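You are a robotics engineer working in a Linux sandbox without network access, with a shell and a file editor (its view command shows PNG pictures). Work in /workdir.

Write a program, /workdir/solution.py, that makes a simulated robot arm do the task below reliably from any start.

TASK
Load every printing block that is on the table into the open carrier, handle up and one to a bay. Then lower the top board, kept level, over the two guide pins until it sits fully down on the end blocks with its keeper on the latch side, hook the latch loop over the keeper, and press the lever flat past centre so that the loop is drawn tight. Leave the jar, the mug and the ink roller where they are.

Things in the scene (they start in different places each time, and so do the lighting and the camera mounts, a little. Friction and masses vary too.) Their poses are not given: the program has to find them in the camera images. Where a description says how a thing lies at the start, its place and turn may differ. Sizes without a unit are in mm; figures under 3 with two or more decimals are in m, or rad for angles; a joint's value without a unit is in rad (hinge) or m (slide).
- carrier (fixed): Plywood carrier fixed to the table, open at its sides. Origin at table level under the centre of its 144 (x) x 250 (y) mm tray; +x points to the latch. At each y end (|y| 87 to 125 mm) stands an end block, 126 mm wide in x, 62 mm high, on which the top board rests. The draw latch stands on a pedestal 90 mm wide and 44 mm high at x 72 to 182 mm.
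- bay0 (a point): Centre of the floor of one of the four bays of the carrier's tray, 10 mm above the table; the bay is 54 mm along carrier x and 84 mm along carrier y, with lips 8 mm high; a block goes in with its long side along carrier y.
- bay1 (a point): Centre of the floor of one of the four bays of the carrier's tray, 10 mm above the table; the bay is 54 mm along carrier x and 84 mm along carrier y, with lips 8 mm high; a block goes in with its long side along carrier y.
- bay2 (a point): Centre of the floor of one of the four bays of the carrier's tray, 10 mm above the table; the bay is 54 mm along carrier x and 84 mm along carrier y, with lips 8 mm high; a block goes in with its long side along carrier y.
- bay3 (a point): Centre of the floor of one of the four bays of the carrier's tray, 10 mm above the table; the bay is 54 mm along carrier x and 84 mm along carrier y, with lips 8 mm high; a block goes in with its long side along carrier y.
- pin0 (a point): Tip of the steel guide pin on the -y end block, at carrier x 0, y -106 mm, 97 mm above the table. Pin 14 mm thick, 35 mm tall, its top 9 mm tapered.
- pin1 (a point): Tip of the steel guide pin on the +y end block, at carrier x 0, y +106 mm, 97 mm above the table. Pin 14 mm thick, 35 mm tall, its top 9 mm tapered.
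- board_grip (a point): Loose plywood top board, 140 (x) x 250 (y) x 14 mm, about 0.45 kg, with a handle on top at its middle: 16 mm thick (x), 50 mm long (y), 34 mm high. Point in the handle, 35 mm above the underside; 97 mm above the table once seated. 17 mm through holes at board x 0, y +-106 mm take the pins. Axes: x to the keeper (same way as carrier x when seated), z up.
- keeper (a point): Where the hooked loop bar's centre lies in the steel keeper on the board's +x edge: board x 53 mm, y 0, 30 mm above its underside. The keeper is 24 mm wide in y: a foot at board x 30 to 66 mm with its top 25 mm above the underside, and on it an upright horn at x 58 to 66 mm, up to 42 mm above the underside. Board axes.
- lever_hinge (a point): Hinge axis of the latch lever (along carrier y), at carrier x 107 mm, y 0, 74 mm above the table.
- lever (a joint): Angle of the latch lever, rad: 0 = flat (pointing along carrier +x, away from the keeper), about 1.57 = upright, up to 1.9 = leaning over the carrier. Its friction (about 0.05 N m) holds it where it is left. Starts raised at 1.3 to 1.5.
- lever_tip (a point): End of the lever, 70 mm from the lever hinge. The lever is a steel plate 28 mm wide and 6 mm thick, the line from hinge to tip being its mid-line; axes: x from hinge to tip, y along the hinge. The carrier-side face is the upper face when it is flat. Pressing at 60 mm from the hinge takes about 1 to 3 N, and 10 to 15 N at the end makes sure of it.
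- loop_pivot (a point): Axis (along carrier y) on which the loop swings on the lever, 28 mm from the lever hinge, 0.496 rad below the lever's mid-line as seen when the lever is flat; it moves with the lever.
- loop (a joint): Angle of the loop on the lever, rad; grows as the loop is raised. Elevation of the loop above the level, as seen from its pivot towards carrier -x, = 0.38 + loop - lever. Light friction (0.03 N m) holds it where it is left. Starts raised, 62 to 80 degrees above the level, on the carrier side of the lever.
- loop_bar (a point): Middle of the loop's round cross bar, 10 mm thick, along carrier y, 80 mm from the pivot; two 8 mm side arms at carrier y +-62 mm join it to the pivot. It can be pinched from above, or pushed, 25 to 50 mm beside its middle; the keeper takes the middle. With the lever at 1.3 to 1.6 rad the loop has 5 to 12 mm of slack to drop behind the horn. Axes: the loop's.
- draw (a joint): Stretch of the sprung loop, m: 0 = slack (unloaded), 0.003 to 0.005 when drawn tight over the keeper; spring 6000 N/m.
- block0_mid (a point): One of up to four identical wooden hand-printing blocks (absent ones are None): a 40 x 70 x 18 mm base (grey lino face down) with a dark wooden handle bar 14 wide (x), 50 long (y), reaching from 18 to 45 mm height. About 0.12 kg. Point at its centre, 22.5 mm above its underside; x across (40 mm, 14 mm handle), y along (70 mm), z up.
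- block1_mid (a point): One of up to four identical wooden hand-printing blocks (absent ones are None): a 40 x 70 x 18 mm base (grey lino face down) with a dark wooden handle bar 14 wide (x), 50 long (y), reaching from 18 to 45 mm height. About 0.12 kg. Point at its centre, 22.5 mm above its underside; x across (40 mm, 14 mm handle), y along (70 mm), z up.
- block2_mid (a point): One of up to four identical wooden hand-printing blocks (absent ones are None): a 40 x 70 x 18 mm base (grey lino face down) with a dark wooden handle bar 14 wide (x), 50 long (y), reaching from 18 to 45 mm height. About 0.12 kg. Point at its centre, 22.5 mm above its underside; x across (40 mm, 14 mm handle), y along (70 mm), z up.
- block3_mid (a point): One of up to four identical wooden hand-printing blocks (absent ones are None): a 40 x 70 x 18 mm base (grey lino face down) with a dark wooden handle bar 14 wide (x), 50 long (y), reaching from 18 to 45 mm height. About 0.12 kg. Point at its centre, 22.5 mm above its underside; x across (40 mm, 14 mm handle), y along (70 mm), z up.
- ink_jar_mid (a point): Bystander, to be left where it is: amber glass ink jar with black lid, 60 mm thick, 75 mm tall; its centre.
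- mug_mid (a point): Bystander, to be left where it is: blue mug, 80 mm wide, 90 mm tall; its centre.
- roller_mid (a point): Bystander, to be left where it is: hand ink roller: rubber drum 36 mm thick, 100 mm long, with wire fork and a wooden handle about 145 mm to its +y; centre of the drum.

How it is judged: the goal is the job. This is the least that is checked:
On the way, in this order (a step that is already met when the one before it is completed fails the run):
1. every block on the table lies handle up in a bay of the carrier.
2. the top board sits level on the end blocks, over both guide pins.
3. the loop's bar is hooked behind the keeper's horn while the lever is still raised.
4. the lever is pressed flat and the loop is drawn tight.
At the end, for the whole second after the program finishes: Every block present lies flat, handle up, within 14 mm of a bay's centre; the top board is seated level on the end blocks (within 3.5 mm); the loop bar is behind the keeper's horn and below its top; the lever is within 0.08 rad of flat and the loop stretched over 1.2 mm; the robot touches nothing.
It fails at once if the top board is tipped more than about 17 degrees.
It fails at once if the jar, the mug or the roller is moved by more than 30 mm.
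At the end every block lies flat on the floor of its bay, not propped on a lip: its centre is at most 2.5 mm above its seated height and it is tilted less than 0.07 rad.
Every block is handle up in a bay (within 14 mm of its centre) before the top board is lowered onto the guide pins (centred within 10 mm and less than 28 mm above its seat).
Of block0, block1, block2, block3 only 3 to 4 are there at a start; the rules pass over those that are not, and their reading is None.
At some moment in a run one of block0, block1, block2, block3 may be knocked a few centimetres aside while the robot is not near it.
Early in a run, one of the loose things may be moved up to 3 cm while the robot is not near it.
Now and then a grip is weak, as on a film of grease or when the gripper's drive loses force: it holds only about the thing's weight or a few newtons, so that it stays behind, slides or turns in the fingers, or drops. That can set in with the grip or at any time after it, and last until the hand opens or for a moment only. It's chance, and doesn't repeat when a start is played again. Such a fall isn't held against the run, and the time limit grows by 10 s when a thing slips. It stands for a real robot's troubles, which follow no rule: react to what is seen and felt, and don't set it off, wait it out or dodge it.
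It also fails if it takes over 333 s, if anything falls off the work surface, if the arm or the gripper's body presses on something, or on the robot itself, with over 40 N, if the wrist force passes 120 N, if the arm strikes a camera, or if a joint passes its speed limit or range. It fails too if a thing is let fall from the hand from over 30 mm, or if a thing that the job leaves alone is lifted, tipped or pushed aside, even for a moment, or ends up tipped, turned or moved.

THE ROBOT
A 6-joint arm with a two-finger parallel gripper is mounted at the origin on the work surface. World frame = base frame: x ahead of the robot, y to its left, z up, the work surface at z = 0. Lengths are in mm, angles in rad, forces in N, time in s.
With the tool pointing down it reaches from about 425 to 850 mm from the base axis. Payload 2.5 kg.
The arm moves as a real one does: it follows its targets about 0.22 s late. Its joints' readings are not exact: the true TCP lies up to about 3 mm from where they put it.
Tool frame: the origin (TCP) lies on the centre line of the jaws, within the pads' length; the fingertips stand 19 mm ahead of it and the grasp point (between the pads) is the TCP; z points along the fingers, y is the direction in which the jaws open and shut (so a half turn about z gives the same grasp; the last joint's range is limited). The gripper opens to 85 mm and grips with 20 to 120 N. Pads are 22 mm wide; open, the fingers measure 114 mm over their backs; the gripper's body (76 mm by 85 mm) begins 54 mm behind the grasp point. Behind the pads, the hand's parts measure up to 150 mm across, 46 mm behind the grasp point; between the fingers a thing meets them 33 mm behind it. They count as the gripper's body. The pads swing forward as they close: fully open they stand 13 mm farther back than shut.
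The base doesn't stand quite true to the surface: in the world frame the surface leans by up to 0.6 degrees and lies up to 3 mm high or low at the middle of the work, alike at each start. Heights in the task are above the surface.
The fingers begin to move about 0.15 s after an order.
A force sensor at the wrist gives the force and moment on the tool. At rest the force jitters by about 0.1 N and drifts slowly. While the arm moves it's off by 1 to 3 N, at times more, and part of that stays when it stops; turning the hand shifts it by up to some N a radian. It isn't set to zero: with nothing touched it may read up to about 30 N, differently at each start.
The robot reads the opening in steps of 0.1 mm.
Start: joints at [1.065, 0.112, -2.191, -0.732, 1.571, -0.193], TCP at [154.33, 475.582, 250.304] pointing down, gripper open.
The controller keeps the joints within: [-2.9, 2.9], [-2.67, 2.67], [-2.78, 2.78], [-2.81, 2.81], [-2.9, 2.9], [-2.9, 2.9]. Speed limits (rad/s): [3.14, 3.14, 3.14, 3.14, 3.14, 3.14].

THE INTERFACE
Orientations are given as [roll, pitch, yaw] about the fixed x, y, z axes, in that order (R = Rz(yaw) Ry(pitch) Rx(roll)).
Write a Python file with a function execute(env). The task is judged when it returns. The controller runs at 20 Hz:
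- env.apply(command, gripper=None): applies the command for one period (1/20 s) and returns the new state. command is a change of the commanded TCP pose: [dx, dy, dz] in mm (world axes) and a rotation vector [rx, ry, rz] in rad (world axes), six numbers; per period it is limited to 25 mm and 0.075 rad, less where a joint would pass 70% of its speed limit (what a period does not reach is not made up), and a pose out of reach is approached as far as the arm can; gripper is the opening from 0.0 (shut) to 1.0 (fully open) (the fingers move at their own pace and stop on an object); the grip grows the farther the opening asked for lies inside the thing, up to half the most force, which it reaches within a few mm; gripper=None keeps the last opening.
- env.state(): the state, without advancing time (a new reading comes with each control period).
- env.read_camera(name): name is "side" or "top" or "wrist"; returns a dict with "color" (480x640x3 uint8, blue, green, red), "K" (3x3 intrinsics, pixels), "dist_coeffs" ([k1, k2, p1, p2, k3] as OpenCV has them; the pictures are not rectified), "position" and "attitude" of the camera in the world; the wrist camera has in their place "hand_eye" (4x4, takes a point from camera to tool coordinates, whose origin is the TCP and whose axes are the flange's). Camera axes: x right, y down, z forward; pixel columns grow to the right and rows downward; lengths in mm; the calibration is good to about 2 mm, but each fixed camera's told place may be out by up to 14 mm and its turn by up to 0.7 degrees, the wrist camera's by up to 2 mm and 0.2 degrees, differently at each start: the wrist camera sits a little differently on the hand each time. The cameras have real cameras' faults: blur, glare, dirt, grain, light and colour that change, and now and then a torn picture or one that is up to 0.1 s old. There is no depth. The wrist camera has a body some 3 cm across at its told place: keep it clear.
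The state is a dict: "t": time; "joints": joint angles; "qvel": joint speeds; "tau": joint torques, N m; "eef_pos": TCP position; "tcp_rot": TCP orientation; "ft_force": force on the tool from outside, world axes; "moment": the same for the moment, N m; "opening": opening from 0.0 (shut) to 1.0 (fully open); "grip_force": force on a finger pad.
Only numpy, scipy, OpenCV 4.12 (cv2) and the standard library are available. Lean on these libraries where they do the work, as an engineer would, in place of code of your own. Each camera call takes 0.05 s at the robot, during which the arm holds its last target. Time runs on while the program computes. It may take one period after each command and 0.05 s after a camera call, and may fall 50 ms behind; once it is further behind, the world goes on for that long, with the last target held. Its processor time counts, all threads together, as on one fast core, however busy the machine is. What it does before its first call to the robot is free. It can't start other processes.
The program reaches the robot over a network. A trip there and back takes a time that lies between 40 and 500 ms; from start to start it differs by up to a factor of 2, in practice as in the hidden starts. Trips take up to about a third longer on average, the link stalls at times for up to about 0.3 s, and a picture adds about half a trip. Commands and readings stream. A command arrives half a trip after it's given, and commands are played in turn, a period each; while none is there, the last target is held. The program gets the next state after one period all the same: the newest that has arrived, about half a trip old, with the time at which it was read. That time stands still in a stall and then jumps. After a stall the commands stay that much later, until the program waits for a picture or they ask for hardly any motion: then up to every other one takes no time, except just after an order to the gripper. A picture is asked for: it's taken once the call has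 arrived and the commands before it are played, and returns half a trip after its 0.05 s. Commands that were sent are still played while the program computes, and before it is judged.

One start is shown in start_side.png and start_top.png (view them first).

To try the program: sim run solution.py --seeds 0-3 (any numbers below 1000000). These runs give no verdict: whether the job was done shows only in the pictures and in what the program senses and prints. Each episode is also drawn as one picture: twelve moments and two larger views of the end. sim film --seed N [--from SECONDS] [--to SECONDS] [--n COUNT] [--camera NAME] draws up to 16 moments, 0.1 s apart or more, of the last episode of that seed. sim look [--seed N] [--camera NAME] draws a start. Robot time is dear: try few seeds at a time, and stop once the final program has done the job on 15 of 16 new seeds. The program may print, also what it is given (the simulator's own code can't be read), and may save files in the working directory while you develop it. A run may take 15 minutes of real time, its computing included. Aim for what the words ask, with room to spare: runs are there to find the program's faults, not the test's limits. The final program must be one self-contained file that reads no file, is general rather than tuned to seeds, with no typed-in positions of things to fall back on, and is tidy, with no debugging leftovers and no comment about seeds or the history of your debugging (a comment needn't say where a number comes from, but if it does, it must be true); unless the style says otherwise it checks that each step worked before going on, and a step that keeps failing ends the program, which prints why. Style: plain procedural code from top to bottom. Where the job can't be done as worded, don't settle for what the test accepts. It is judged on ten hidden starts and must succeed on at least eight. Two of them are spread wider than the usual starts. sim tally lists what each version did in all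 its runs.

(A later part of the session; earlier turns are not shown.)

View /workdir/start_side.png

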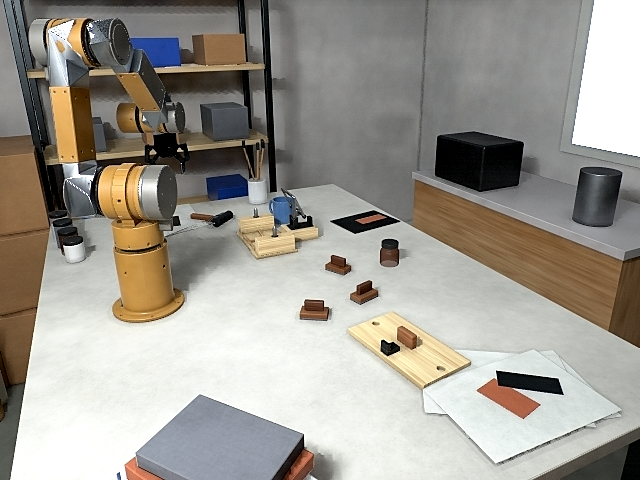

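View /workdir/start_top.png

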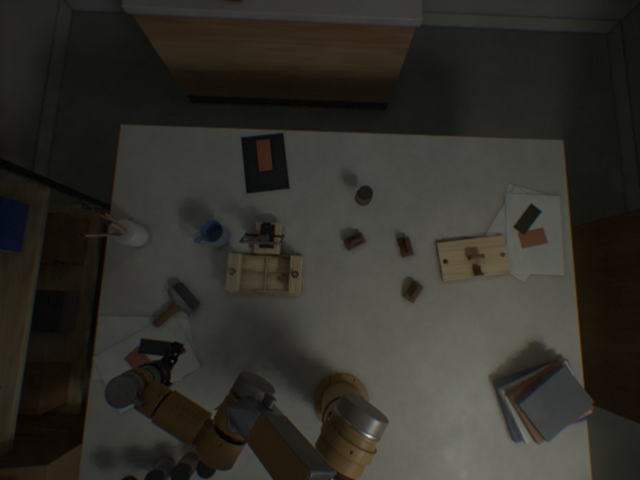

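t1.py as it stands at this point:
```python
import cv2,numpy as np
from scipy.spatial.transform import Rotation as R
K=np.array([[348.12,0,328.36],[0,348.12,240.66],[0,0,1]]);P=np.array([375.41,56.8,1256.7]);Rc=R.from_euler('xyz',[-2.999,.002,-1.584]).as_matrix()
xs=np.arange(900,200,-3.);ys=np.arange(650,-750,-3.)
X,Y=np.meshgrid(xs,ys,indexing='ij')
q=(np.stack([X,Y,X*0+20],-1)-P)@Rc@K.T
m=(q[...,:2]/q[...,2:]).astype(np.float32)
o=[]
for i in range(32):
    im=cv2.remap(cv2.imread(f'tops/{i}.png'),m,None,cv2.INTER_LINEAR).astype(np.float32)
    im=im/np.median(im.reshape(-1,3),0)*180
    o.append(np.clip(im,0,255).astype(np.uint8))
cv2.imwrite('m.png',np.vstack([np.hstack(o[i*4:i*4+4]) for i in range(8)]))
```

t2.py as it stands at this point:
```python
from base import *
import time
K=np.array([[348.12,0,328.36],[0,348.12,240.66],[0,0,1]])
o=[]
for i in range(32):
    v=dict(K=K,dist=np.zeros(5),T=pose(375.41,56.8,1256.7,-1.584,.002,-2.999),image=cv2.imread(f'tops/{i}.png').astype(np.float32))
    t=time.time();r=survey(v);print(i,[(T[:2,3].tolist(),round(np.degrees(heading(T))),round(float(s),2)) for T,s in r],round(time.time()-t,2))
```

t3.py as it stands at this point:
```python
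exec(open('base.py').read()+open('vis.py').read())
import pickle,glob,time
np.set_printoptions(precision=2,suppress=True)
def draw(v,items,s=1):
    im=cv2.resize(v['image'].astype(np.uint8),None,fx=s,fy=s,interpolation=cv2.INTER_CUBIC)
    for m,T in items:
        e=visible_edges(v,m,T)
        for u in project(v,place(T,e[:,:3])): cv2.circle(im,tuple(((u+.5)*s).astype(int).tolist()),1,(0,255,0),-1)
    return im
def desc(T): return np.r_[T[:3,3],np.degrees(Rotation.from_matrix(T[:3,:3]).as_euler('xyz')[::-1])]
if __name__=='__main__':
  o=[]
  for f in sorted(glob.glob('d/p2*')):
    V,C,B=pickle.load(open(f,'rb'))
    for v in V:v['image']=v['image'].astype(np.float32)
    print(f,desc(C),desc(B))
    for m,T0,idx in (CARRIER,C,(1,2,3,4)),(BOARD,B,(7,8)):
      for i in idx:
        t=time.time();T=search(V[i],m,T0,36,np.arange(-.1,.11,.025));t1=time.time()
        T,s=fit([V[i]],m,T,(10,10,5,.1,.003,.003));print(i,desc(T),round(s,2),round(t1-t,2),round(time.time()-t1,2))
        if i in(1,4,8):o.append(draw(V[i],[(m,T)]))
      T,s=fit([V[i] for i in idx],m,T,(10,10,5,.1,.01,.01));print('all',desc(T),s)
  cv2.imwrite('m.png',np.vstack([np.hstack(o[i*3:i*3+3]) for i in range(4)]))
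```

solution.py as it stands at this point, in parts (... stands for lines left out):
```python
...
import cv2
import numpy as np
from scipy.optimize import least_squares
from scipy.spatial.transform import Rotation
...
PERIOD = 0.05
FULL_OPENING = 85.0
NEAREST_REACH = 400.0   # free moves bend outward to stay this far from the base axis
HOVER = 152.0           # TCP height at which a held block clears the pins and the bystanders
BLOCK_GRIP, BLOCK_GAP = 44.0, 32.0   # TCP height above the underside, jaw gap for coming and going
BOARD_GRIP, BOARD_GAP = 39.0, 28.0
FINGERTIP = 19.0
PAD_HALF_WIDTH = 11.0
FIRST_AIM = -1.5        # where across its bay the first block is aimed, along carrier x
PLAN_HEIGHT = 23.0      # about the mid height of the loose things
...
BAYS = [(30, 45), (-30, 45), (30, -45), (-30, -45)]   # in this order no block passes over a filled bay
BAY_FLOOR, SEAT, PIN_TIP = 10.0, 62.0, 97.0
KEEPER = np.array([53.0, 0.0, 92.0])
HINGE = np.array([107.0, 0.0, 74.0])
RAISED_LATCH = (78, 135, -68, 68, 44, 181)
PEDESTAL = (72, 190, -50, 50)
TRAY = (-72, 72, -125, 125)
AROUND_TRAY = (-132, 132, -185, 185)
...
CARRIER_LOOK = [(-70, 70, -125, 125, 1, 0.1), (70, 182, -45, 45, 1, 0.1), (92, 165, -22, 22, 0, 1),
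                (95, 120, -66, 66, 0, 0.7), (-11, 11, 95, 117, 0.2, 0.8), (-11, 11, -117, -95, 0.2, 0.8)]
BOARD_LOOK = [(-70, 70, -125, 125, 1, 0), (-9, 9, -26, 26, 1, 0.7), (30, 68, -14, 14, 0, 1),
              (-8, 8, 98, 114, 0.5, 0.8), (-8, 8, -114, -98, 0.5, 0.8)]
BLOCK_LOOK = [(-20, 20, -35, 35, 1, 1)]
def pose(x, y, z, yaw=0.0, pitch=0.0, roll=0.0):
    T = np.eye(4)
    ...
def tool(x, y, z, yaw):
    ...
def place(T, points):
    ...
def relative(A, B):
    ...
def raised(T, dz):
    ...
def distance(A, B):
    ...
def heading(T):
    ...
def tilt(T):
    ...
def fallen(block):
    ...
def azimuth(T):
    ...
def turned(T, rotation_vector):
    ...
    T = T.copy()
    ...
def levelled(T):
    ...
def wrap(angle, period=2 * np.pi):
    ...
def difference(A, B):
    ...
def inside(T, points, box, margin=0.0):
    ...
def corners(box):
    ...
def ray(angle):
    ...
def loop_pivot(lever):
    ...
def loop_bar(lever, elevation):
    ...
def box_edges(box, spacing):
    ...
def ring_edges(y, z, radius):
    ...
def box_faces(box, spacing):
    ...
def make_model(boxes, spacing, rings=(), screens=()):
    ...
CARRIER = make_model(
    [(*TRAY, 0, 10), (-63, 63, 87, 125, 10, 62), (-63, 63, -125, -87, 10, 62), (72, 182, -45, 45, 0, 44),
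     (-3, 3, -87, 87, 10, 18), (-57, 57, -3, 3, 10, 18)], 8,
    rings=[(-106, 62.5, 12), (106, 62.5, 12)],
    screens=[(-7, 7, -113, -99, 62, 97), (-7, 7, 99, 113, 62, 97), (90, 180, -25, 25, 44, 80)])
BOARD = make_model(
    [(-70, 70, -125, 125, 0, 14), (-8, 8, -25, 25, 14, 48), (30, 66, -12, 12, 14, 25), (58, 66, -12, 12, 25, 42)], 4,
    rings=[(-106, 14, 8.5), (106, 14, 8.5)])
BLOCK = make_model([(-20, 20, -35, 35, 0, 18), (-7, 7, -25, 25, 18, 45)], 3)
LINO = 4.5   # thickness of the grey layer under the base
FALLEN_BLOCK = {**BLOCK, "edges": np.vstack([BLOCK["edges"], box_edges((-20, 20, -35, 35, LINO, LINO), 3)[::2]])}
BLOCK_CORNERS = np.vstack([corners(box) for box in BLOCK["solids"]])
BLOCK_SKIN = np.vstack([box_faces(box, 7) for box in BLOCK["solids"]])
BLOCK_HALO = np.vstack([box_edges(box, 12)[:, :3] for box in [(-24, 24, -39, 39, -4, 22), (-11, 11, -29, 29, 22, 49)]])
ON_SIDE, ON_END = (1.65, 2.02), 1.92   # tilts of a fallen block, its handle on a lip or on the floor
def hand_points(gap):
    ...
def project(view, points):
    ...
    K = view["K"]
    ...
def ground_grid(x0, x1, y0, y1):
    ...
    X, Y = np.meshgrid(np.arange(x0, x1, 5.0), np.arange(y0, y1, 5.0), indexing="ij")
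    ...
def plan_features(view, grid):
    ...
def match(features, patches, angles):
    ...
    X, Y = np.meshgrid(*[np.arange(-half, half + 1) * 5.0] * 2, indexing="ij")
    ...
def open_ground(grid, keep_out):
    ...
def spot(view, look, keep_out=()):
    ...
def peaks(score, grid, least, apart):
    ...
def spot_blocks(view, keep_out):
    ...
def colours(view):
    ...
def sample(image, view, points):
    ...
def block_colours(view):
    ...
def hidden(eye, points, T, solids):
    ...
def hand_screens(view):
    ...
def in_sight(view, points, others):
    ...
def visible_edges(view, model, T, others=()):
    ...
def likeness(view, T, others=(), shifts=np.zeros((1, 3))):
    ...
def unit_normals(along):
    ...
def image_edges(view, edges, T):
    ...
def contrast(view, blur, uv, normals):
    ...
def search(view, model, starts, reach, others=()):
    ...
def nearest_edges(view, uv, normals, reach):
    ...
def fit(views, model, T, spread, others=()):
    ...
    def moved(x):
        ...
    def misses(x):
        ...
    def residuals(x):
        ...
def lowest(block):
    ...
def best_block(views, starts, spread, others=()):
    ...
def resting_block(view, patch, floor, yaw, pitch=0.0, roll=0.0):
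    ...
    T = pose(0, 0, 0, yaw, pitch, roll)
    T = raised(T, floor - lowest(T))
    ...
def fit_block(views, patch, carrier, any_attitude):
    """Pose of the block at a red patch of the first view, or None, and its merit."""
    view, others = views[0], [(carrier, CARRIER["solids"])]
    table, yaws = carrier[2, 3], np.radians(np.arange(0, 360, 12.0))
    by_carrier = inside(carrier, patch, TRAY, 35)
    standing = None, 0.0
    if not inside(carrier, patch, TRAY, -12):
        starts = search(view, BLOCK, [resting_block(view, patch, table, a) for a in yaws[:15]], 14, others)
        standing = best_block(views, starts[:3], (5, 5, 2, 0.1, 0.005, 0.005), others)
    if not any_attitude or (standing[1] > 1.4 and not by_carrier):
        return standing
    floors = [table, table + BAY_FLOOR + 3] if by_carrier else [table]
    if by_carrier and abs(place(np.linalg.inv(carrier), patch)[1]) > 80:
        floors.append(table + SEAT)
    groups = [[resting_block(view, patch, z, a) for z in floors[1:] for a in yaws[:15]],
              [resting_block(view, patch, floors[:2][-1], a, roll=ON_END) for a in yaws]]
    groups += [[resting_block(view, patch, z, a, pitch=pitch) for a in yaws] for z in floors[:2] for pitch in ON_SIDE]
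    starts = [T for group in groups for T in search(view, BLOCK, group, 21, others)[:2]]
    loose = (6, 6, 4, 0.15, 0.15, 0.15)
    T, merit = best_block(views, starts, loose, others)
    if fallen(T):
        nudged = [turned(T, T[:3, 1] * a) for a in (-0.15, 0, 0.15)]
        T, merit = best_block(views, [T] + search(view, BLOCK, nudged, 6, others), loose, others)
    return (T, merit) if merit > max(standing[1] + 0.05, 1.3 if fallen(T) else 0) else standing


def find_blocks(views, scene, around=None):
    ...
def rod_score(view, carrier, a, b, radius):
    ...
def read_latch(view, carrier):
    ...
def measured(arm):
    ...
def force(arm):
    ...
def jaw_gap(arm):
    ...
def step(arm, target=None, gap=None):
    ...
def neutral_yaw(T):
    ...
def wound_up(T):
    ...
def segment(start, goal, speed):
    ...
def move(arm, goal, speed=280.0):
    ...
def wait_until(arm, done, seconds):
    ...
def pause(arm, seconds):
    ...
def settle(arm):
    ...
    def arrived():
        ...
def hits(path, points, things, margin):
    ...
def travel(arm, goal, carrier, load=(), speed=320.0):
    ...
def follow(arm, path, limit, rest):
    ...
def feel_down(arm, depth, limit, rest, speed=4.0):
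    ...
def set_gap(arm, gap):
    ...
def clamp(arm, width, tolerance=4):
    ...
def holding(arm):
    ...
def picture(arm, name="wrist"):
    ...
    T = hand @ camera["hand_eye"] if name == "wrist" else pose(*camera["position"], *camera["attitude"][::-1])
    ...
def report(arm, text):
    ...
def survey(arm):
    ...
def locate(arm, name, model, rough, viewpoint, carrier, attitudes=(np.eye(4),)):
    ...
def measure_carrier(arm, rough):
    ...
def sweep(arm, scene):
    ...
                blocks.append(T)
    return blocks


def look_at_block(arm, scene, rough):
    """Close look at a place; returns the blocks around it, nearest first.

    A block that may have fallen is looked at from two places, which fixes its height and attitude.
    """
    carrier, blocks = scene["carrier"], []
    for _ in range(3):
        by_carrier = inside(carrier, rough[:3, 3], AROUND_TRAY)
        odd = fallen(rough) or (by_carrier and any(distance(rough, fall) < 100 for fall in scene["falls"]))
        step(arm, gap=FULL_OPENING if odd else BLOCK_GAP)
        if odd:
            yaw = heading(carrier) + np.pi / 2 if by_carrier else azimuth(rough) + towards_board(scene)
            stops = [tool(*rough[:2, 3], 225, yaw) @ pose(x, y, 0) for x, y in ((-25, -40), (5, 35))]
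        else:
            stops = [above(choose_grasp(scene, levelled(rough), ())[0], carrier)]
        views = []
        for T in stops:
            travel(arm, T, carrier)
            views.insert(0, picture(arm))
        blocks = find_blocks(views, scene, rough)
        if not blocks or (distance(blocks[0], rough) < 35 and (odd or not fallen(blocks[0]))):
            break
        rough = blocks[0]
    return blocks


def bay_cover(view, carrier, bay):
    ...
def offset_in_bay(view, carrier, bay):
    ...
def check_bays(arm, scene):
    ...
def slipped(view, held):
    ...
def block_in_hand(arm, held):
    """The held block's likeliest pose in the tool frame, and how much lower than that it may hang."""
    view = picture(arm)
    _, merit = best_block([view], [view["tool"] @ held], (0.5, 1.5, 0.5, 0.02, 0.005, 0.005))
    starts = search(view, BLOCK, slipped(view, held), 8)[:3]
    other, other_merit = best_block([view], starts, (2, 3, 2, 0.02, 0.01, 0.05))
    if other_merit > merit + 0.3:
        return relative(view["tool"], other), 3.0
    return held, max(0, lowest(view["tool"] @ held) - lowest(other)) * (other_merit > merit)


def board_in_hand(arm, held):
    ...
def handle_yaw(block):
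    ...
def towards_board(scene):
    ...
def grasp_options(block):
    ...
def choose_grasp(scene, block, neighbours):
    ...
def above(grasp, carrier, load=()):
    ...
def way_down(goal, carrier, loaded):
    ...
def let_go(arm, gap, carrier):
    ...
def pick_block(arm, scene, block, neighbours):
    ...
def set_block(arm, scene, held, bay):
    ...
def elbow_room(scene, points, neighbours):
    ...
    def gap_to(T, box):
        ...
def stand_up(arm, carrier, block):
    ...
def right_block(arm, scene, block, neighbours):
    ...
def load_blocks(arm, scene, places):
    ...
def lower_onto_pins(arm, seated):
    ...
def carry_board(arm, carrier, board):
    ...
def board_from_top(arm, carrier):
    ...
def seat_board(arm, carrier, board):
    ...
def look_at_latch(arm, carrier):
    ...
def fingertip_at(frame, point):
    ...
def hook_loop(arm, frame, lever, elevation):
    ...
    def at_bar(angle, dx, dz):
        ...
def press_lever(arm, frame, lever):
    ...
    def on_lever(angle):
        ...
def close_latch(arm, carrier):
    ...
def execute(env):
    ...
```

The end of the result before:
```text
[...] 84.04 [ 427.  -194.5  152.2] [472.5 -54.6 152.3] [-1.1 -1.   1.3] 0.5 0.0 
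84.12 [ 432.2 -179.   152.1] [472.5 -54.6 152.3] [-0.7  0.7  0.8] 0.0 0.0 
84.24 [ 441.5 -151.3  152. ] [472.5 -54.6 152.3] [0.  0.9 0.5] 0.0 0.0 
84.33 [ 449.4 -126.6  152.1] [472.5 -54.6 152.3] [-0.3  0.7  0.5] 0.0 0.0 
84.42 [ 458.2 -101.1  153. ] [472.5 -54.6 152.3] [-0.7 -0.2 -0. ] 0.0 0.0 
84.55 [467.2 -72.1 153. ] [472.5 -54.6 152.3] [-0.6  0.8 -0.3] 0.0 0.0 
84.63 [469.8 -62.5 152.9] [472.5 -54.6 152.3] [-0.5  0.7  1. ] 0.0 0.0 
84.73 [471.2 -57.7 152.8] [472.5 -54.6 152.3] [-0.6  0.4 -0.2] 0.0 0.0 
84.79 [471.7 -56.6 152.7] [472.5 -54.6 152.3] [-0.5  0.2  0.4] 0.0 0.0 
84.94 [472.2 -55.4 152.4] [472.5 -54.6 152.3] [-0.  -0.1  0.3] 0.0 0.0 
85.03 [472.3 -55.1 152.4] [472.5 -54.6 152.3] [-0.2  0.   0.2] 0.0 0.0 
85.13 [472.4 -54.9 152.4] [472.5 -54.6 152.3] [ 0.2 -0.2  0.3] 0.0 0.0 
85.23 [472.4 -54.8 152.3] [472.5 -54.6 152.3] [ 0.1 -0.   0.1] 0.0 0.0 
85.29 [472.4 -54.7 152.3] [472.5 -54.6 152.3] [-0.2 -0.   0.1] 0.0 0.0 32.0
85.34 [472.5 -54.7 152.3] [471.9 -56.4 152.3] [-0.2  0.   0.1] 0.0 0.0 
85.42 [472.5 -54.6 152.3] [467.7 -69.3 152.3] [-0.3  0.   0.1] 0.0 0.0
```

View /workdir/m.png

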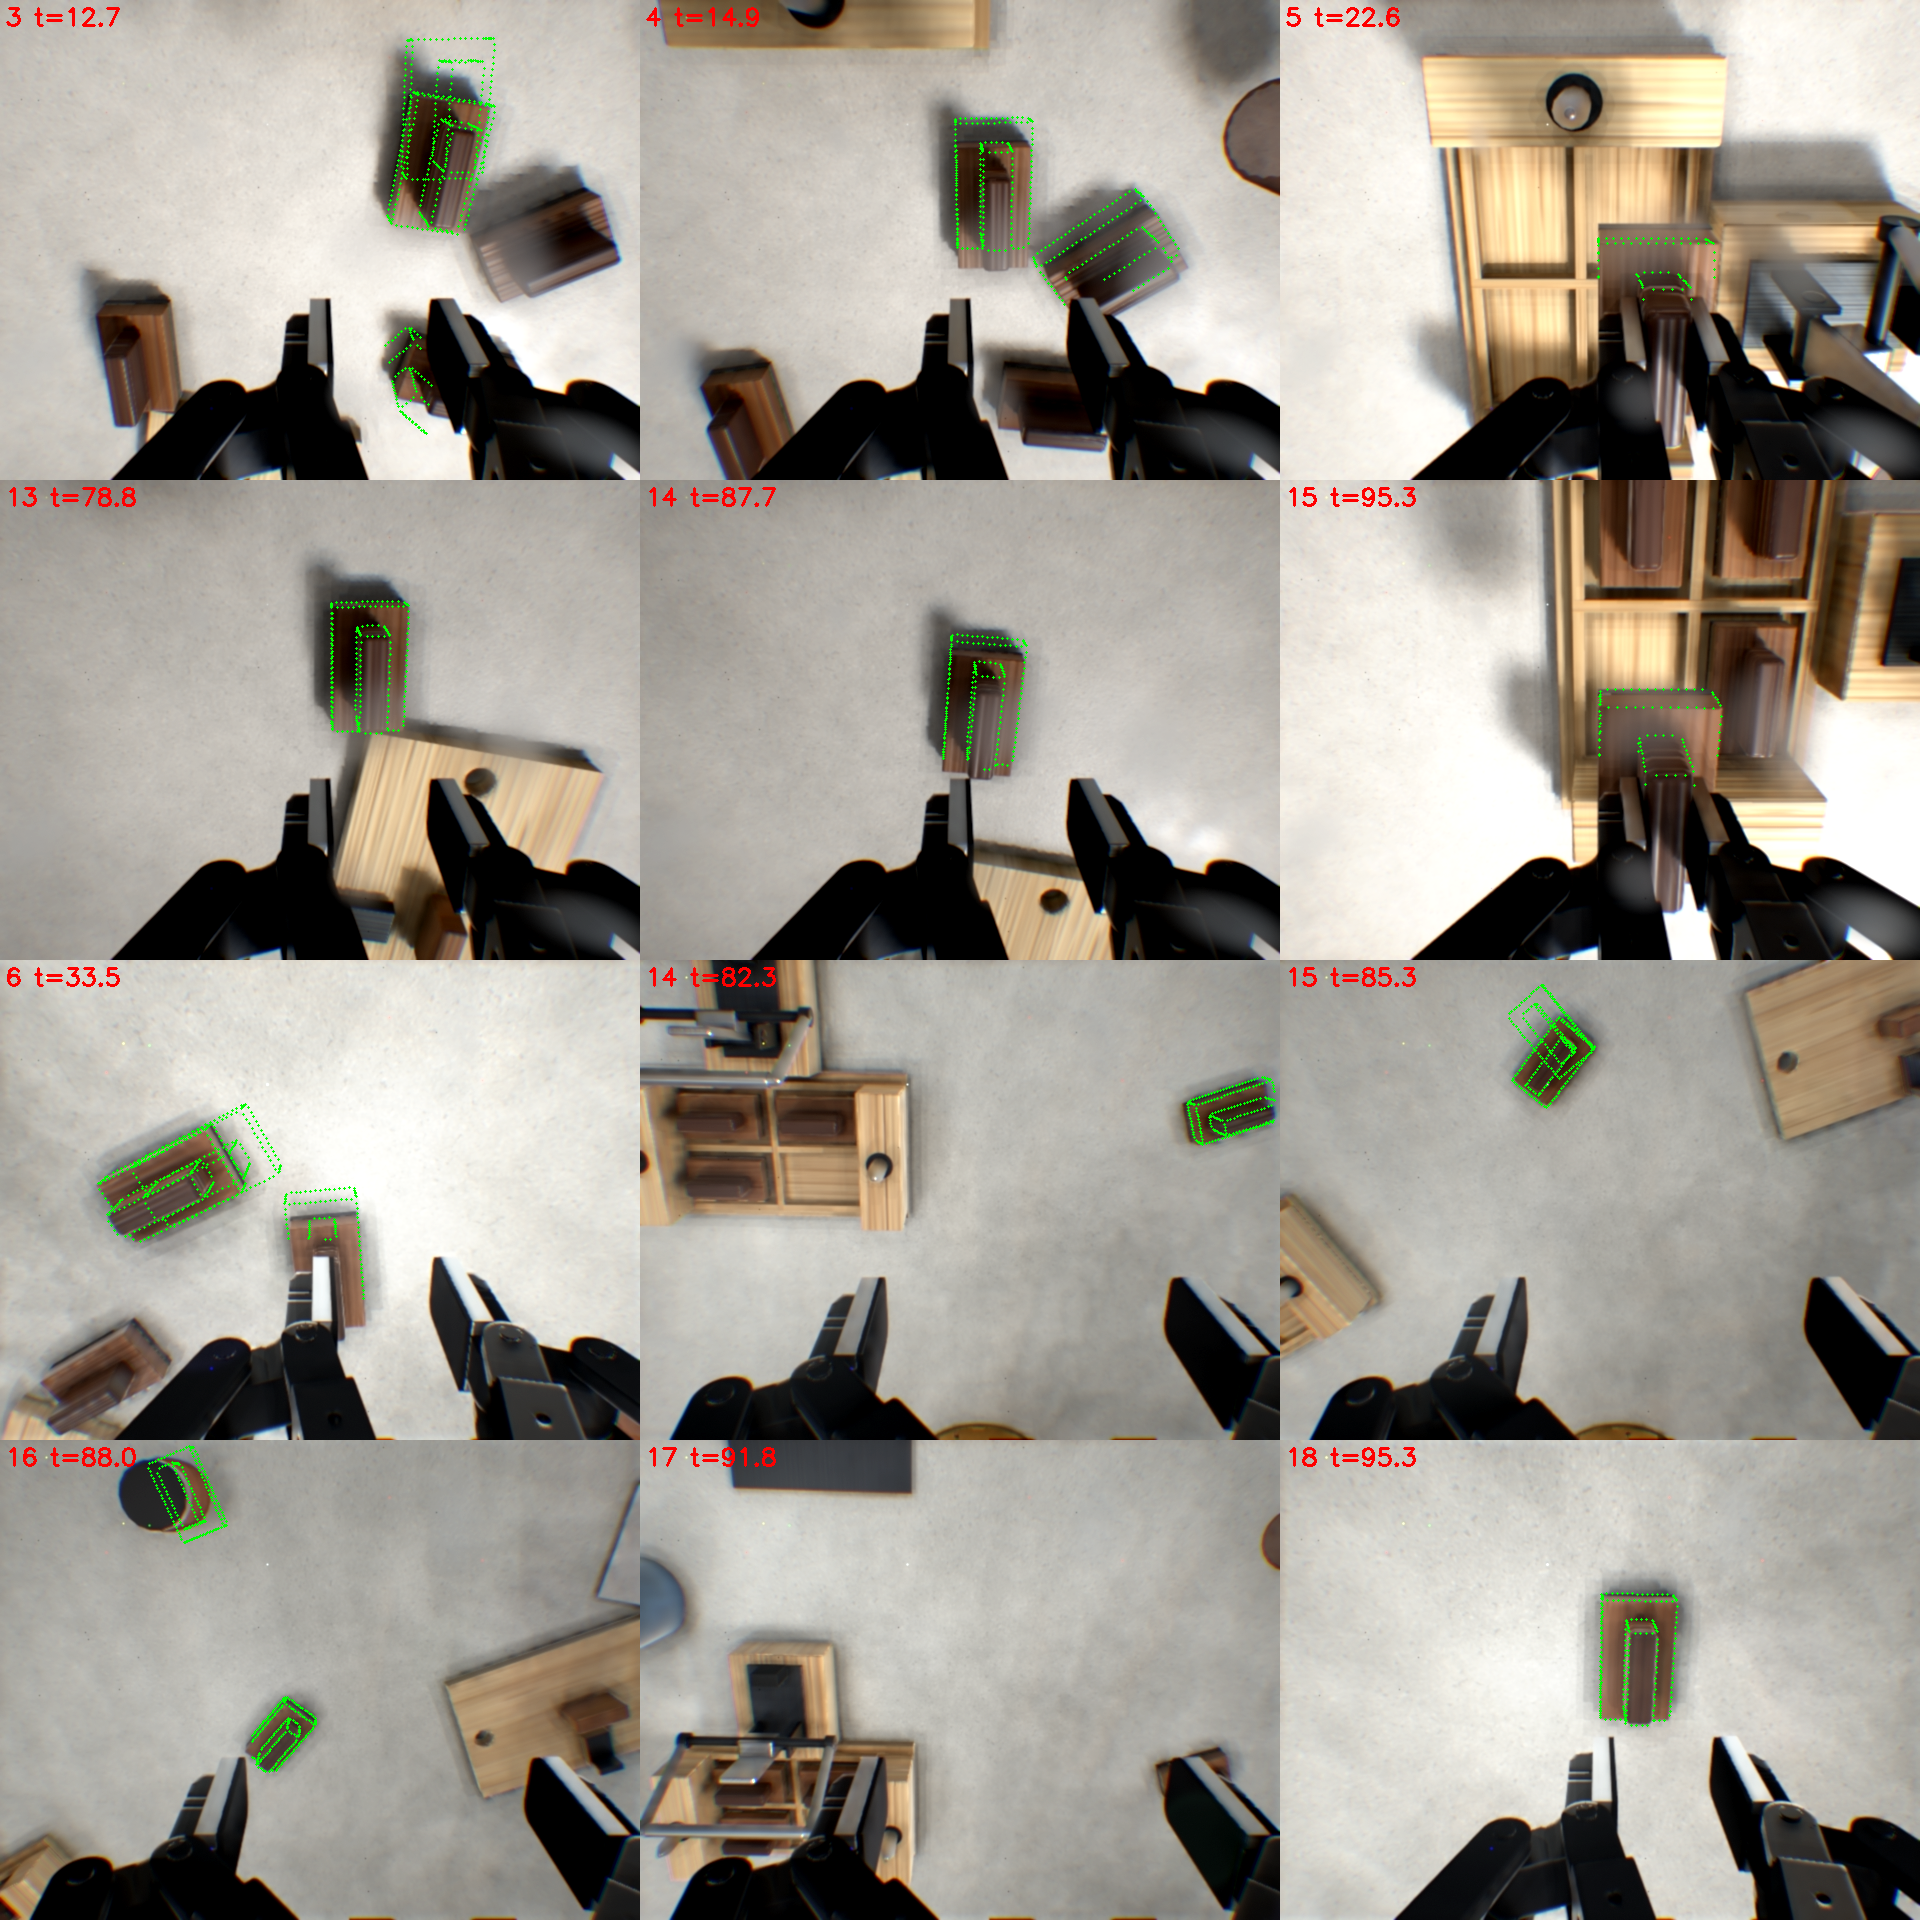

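```bash
cd /workdir && cat dbg.py | head -50; cat > t1.py <<'E'
import pickle,sys
from master import *
o=[]
for tag,idx in (('79637',(4,5,14,15)),('70284',(6,8)),('64827',(4,7,10))):
    V,L=pickle.load(open(f'd/r_{tag}.pkl','rb'))
    for i in idx:
        v=V[i]; v['image']=v['image'].astype(np.float32); v['gradients']={}; v.pop('wood',None)
        red=colours(v)[0]; print(tag,i,v['plywood'])
        o.append(np.hstack([v['image'],np.dstack([block_colours(v)[0]*255]*3),np.dstack([np.clip(red/0.3*200+40,0,255)]*3)])[::2,::2])
        for t,k,a in L:
            if k==i and t=='found' and a[2]>1:
                for dy in range(-15,16,3):
                    S=a[1]@pose(0,dy,0)
                    T,s=fit([v],BLOCK,S,(5,5,2,.1,.005,.005))
                    print('  ',dy,relative(a[1],T)[:3,3].round(1),round(s,2),likeness(v,T).round(2))
o.append(o[0]*0)
cv2.imwrite('m.png',np.vstack([np.hstack(o[i:i+2]) for i in range(0,10,2)]))
E
python3 t1.py
```

View /workdir/m.png

```text

import pickle, os, time, traceback
np.set_printoptions(precision=2, suppress=True, linewidth=200)
_LOG = []; _VIEWS = []; _ARM = [None]
def _desc(T): return np.r_[T[:3,3],np.degrees(Rotation.from_matrix(T[:3,:3]).as_euler('xyz')[::-1])]
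def DBG(tag, *a):
    vi = [i for i,v in enumerate(_VIEWS) if any(x is v for x in a)]
    out = []
    for x in a:
        if isinstance(x, dict): continue
        out.append(_desc(x) if getattr(x,'shape',None)==(4,4) else (round(float(x),2) if isinstance(x,float) else x))
    if tag not in QUIET and not (tag in('found','bay') and a[3]<.7): print('   %.1f'%_ARM[0]['state']['t'], tag, vi or '', *out)
    if tag=='grasp' and a[2]!=14 or tag=='grasp' and a[1]<36: _dump()
    if vi: _LOG.append((tag, vi[0], [ ('BLOCK' if x is BLOCK else 'BOARD' if x is BOARD else 'CARRIER') if isinstance(x,dict) else x for x in a[1:]]))
_picture = picture
def picture(arm, name='wrist'):
    _ARM[0] = arm; v = _picture(arm, name); v['t'] = arm['state']['t']; _VIEWS.append(v); return v
_S=[]; _step=step
def step(arm, target=None, gap=None):
    _step(arm,target,gap); _S.append((arm['state'],arm['target'],gap))
_execute = execute
def execute(env):
    try: _execute(env)
    except Exception: print(traceback.format_exc())
    _dump(); print('saved', _VIEWS[0]['T'][0,3]*1000 % 100000//1)
def _dump():
    tag = 'd/r_%d' % (_VIEWS[0]['T'][0,3]*1000 % 100000)
    W=[dict({k:x for k,x in v.items() if k not in('wood','lino')},image=v['image'].astype(np.uint8),gradients={}) for v in _VIEWS]
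    pickle.dump((W, _LOG), open(tag + '.pkl', 'wb')); pickle.dump(_S,open(tag+'.s','wb'))
QUIET=()
79637 4 0.007034824
   -15 [ -0.1 -12.5  -1.2] 0.39 [0.47]
   -12 [ -0.1 -12.5  -1.2] 0.39 [0.47]
   -9 [ -0.1 -12.4  -1.2] 0.39 [0.47]
   -6 [-0.  -2.5 -1.4] 0.44 [0.57]
   -3 [-0.   0.2 -1.4] 0.47 [0.61]
   0 [-0.   0.2 -1.5] 0.47 [0.61]
   3 [-0.   0.3 -1.6] 0.48 [0.61]
   6 [-0.  10.1 -1.4] 0.51 [0.66]
   9 [-0.  13.4 -2.3] 0.65 [0.67]
   12 [-0.  13.4 -2.4] 0.65 [0.67]
   15 [-0.1 13.5 -2.5] 0.64 [0.66]
79637 5 0.007034824
79637 14 0.007034824
   -15 [  0.1 -12.2  -1.2] 0.55 [0.76]
   -12 [ 0.1 -8.7 -1.8] 0.62 [0.79]
   -9 [ 0.1 -8.6 -1.8] 0.64 [0.79]
   -6 [ 0.1 -8.5 -1.9] 0.64 [0.79]
   -3 [ 0.1 -4.5 -1.4] 0.53 [0.7]
   0 [ 0.1 -0.3 -1.2] 0.46 [0.6]
   3 [ 0.1  3.9 -1.1] 0.45 [0.55]
   6 [ 0.   4.1 -1.1] 0.45 [0.55]
   9 [ 0.   7.5 -0.9] 0.39 [0.5]
   12 [ 0.1 12.  -0.9] 0.33 [0.47]
   15 [ 0.  17.7 -0.8] 0.33 [0.44]
79637 15 0.007034824
70284 6 0.042019375
   -15 [ -0.3 -15.   -1.4] 0.4 [0.47]
   -12 [-0.3 -9.5 -1.5] 0.45 [0.54]
   -9 [-0.3 -4.7 -1.5] 0.51 [0.64]
   -6 [-0.3 -4.6 -1.6] 0.51 [0.64]
   -3 [-0.4  0.8 -2.5] 0.69 [0.77]
   0 [-0.4  0.9 -2.6] 0.69 [0.77]
   3 [-0.4  0.9 -2.7] 0.69 [0.77]
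   6 [-0.2  6.2 -1.6] 0.52 [0.81]
   9 [-0.2  6.3 -1.6] 0.52 [0.81]
   12 [-0.2 13.1 -1.4] 0.42 [0.67]
   15 [-0.1 13.5 -1.4] 0.41 [0.66]
70284 8 0.042019375
64827 4 0.028189756
64827 7 0.028189756
64827 10 0.028189756
[ WARN:0@1.229] global loadsave.cpp:1063 imwrite_ Unsupported depth image for selected encoder is fallbacked to CV_8U.
```

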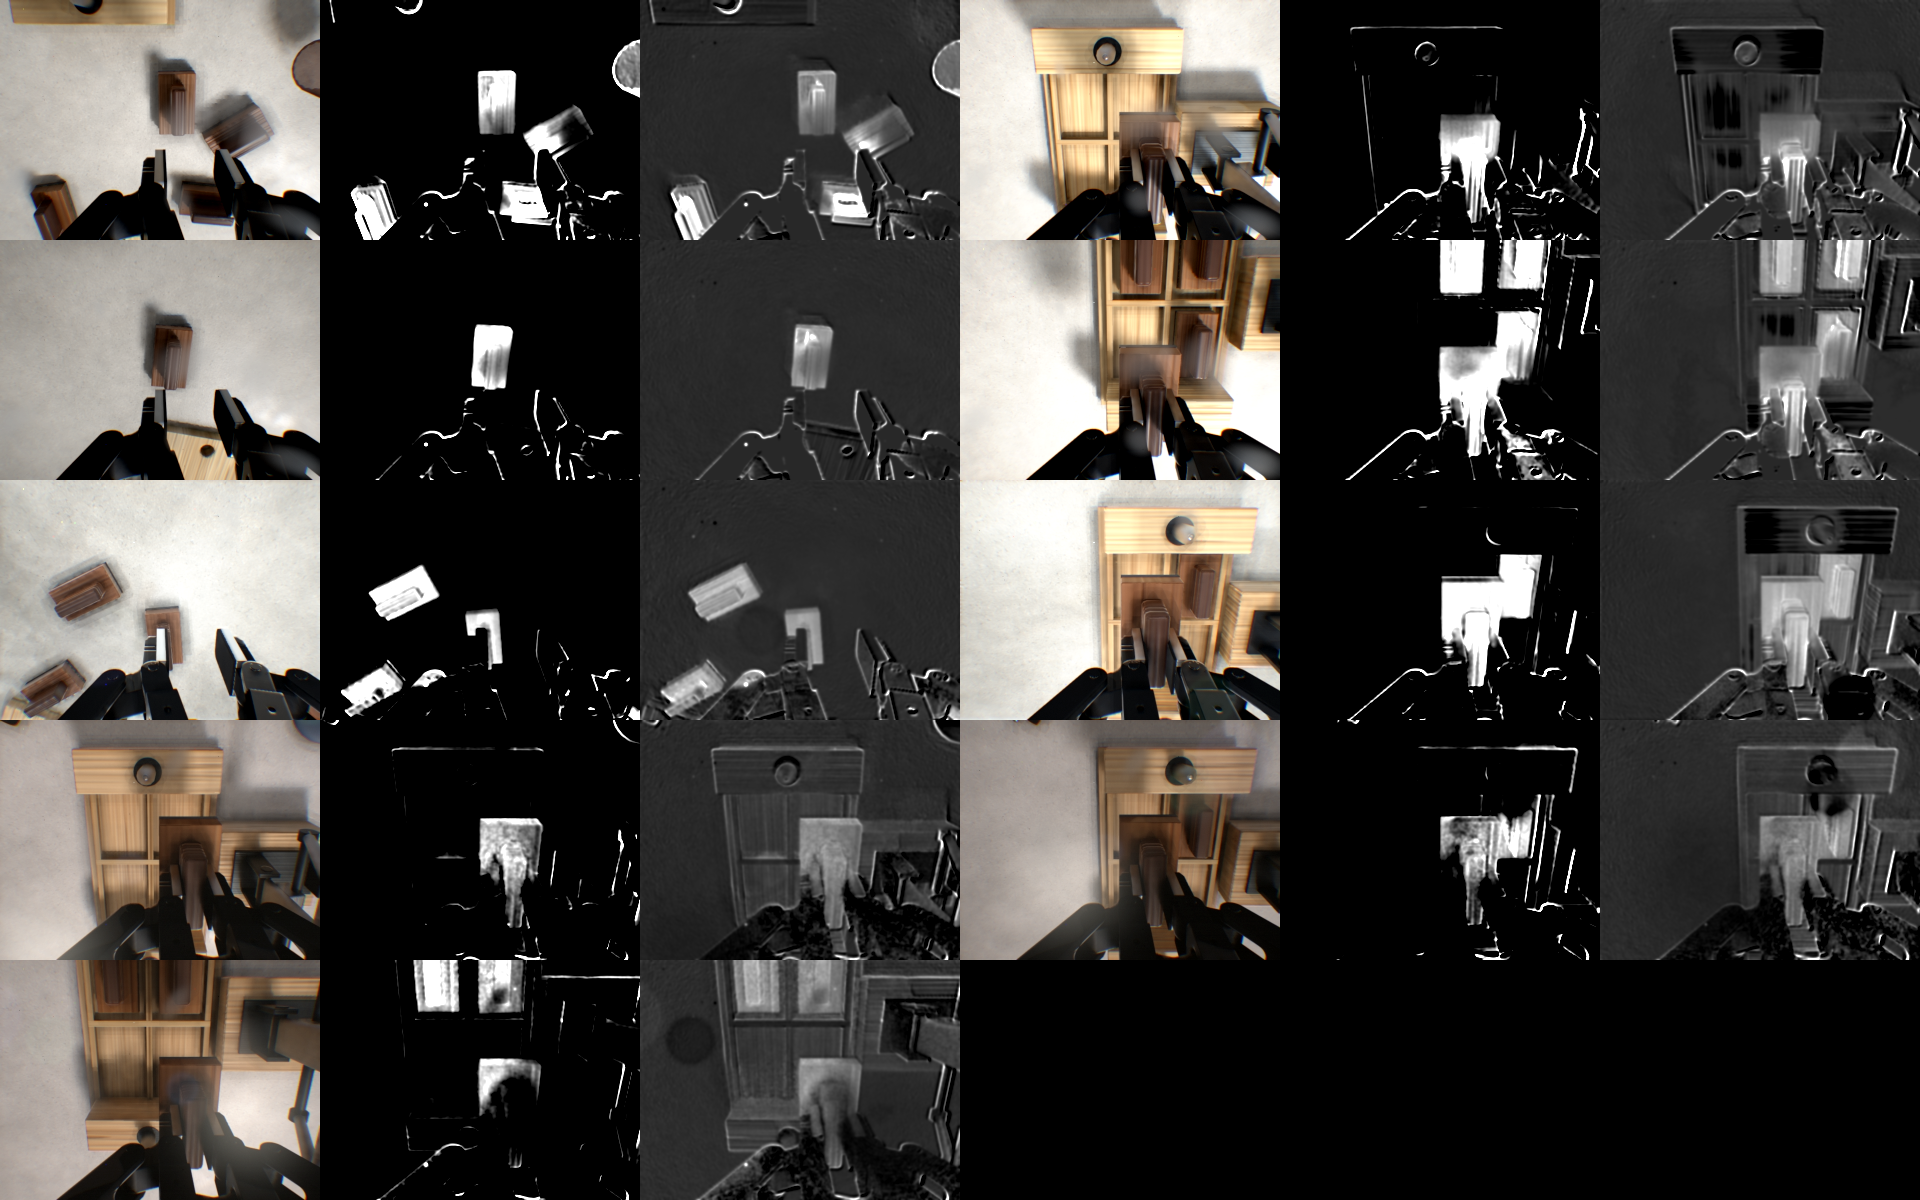

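```bash
cd /workdir && python3 - <<'E'
s=open('master.py').read()
def rep(a,b):
    global s
    assert s.count(a)==1,a
    s=s.replace(a,b)
rep('''        standing = best_block(views, starts[:3], (5, 5, 2, 0.1, 0.005, 0.005), others)
''','''        upright = (5, 5, 2, 0.1, 0.005, 0.005)
        T, _ = best_block(views, starts[:3], upright, others)
        lengthwise = [pose(*T[:2, 3], table, heading(T)) @ pose(0, dy, 0) for dy in (0, -7, 7, -14, 14)]
        standing = best_block(views, lengthwise, upright, others)
''')
rep("if other_merit > merit + 0.3:","if other_merit > max(merit + 0.3, 1.05):")
rep('''    A block that may have fallen is looked at from two places, which fixes its height and attitude.
    """
    carrier, blocks = scene["carrier"], []
    for _ in range(3):''','''    A block that may have fallen is looked at from two places, which fixes its height and attitude.
    If nothing shows, the hand steps aside once, in case glare or dirt on the lens hides it.
    """
    carrier, blocks, aside = scene["carrier"], [], 0
    for _ in range(4):''')
rep('''            stops = [above(choose_grasp(scene, levelled(rough), ())[0], carrier)]''',
'''            stops = [above(choose_grasp(scene, levelled(rough), ())[0] @ pose(-aside, aside, 0), carrier)]''')
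rep('''        if not blocks or (distance(blocks[0], rough) < 35 and (odd or not fallen(blocks[0]))):
            break
        rough = blocks[0]
''','''        if not (blocks or odd or aside):
            aside = 35
        elif not blocks or (distance(blocks[0], rough) < 35 and (odd or not fallen(blocks[0]))):
            break
        else:
            rough = blocks[0]
''')
open('master.py','w').write(s)
E
cat > t2.py <<'E'
import pickle,sys,time
import master
from master import *
master.DBG=lambda *a:None
for tag in ('79637','70284','64827','62818'):
    V,L=pickle.load(open(f'd/r_{tag}.pkl','rb'))
    C=levelled([a[1] for t,k,a in L if t=='carrier'][-1]); B=[a[1] for t,k,a in L if t=='top board'][0]
    for i in sorted({k for t,k,a in L if t=='found'}):
        v=V[i]; v['image']=v['image'].astype(np.float32)
        out=[]
        master.DBG=lambda t,v,m,T,me: out.append((None if T is None else T[:3,3].round(1).tolist(),round(float(me),2)))
        t0=time.time(); find_blocks([v],dict(carrier=C,board=B,falls=[],filled=[]))
        print(tag,i,round(time.time()-t0,2),[o for o in out if o[1]>.6],' was',[(a[1][:3,3].round(1).tolist(),round(float(a[2]),2)) for t,k,a in L if t=='found' and k==i and a[2]>.6])
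    v=V[3]; print(project(v,place(v['tool'],[[0,0,130],[35,-35,130],[35,35,130],[0,-45,130],[0,45,130]])).round())
E
python3 t2.py
```

```text
79637 3 1.2 [([584.9, -132.2, 3.5], 1.25), ([648.6, -181.9, 4.5], 0.8), ([408.8, -257.6, 4.3], 1.41)]  was [([584.7, -131.9, 3.8], 1.28)]
79637 4 0.6 [([583.3, -133.4, 0.3], 1.28)]  was [([585.0, -120.3, 1.6], 1.07)]
79637 7 0.76 [([645.5, -174.9, 1.9], 1.48), ([603.5, -265.8, 0.9], 1.51)]  was [([645.5, -175.6, 1.0], 1.5), ([603.5, -265.8, 0.3], 1.53)]
79637 10 0.3 [([645.9, -179.4, 0.4], 1.57)]  was [([645.9, -179.4, 0.4], 1.57)]
79637 13 0.29 [([407.1, -255.6, 0.6], 1.44)]  was [([407.1, -255.6, 0.7], 1.44)]
79637 14 0.3 [([425.3, -197.6, 1.3], 1.42)]  was [([425.7, -189.2, 1.9], 1.07)]
[[355. 209.]
 [290. 145.]
 [425. 145.]
 [273. 209.]
 [438. 210.]]
70284 3 0.65 [([688.4, -86.4, 2.8], 1.34), ([502.6, -104.7, 3.5], 1.17), ([789.4, -151.8, 4.9], 0.81)]  was [([688.4, -86.3, 2.8], 1.35)]
70284 6 0.73 [([410.5, -128.7, 0.1], 1.45), ([413.9, -124.1, 2.2], 1.12), ([514.6, -143.3, 4.3], 1.33)]  was [([410.5, -128.7, 0.2], 1.45), ([507.1, -130.0, 4.6], 0.71)]
70284 7 0.73 [([406.7, -128.5, 0.2], 1.52), ([512.3, -143.4, 0.6], 1.12), ([415.4, -118.1, 2.2], 0.97)]  was [([406.7, -128.5, 0.4], 1.52), ([512.2, -143.3, 0.8], 1.12)]
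70284 10 0.27 [([408.8, -270.3, 0.7], 1.33)]  was [([408.8, -270.2, 0.7], 1.32)]
70284 11 0.28 [([408.2, -270.1, 0.8], 1.53)]  was [([408.2, -270.1, 0.8], 1.53)]
70284 14 0.25 [([513.6, -141.1, 4.0], 1.08)]  was [([517.0, -146.6, 4.7], 1.04)]
70284 15 0.52 [([509.2, -141.1, 3.5], 1.47)]  was [([509.3, -141.1, 3.4], 1.46)]
70284 16 0.52 [([511.9, -144.0, 3.3], 1.23)]  was [([512.1, -144.1, 3.4], 1.23)]
70284 18 0.27 [([511.1, -139.0, 1.4], 1.29)]  was [([511.5, -139.8, 0.6], 1.29)]
[[355. 209.]
 [290. 145.]
 [425. 145.]
 [273. 209.]
 [438. 210.]]
64827 3 0.27 [([350.8, -268.8, -1.5], 1.28)]  was [([350.8, -268.8, -1.4], 1.27)]
64827 6 0.26 [([714.0, -70.5, 0.1], 1.53)]  was [([714.0, -70.4, -0.0], 1.54)]
64827 9 0.27 [([497.1, 55.1, 0.3], 1.16)]  was [([497.0, 55.1, 0.1], 1.16)]
64827 15 0.65 []  was [([309.5, 468.4, 3.0], 0.81)]
[[355. 209.]
 [290. 145.]
 [425. 145.]
 [273. 209.]
 [438. 210.]]
62818 3 0.7 [([496.5, -68.6, -0.4], 1.68), ([641.6, -180.6, 4.3], 1.25), ([499.8, -55.2, 2.3], 1.14)]  was [([496.5, -68.6, -0.3], 1.67), ([503.2, -41.4, 2.8], 0.79)]
62818 6 0.53 [([627.1, -172.9, 0.6], 1.65)]  was [([627.1, -172.9, 0.6], 1.65)]
62818 9 0.52 [([400.7, -242.4, 1.2], 1.39), ([420.1, -240.4, 2.5], 0.78)]  was [([400.7, -242.5, 1.4], 1.4)]
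62818 10 0.49 [([399.4, -242.1, 0.9], 1.53), ([417.7, -240.5, 2.4], 0.96)]  was [([399.4, -242.1, 0.9], 1.54)]
62818 15 0.28 []  was []
62818 16 0.27 [([708.3, -107.2, 4.4], 0.84)]  was [([708.3, -107.6, 4.4], 0.86)]
62818 17 0.29 []  was []
[[355. 209.]
 [290. 145.]
 [425. 146.]
 [273. 209.]
 [438. 210.]]
```

```bash
cd /workdir && ls d/*.pkl | wc -l; cat > t3.py <<'E'
import pickle,sys,time,glob
import master
from master import *
from multiprocessing import Pool
def run(f):
    res=[]
    try:
        V,L=pickle.load(open(f,'rb'))
        C=levelled([a[1] for t,k,a in L if t=='carrier'][-1])
    except Exception: return res
    B=([a[1] for t,k,a in L if t=='top board']+[pose(0,0,0)])[0]
    for i in sorted({k for t,k,a in L if t=='found'}):
        v=V[i]; v['image']=v['image'].astype(np.float32); v.setdefault('plywood',0.02)
        out=[]
        master.DBG=lambda t,v,m,T,me: out.append((T,me))
        try: find_blocks([v],dict(carrier=C,board=B,falls=[],filled=[]))
        except Exception as e: continue
        for T,me in out:
            if T is not None and .72<me<1.22 and all(distance(T,U)>38 or m2<=me for U,m2 in out if U is not None):
                al=likeness(v,T)[0]
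                im=v['image'].astype(np.uint8).copy()
                for u in project(v,place(T,visible_edges(v,BLOCK,T)[::2,:3])): cv2.circle(im,tuple(u.round().astype(int).tolist()),1,(0,255,0),-1)
                c=project(v,place(T,(0,0,20))); im=cv2.getRectSubPix(im,(200,200),(float(c[0]),float(c[1])))
                cv2.putText(im,f"{me:.2f} a{al:.2f} z{v['tool'][2,3]:.0f}",(2,16),0,.55,(0,0,255),2); res.append((me,im))
    return res
r=sorted(sum(Pool(4).map(run,glob.glob('d/r_*.pkl')),[]),key=lambda x:x[0]); o=[x[1] for x in r]
while len(o)%9:o.append(o[0]*0)
cv2.imwrite('m.png',np.vstack([np.hstack(o[i:i+9]) for i in range(0,len(o),9)]))
E
python3 t3.py
```

View /workdir/m.png

```text
16
```

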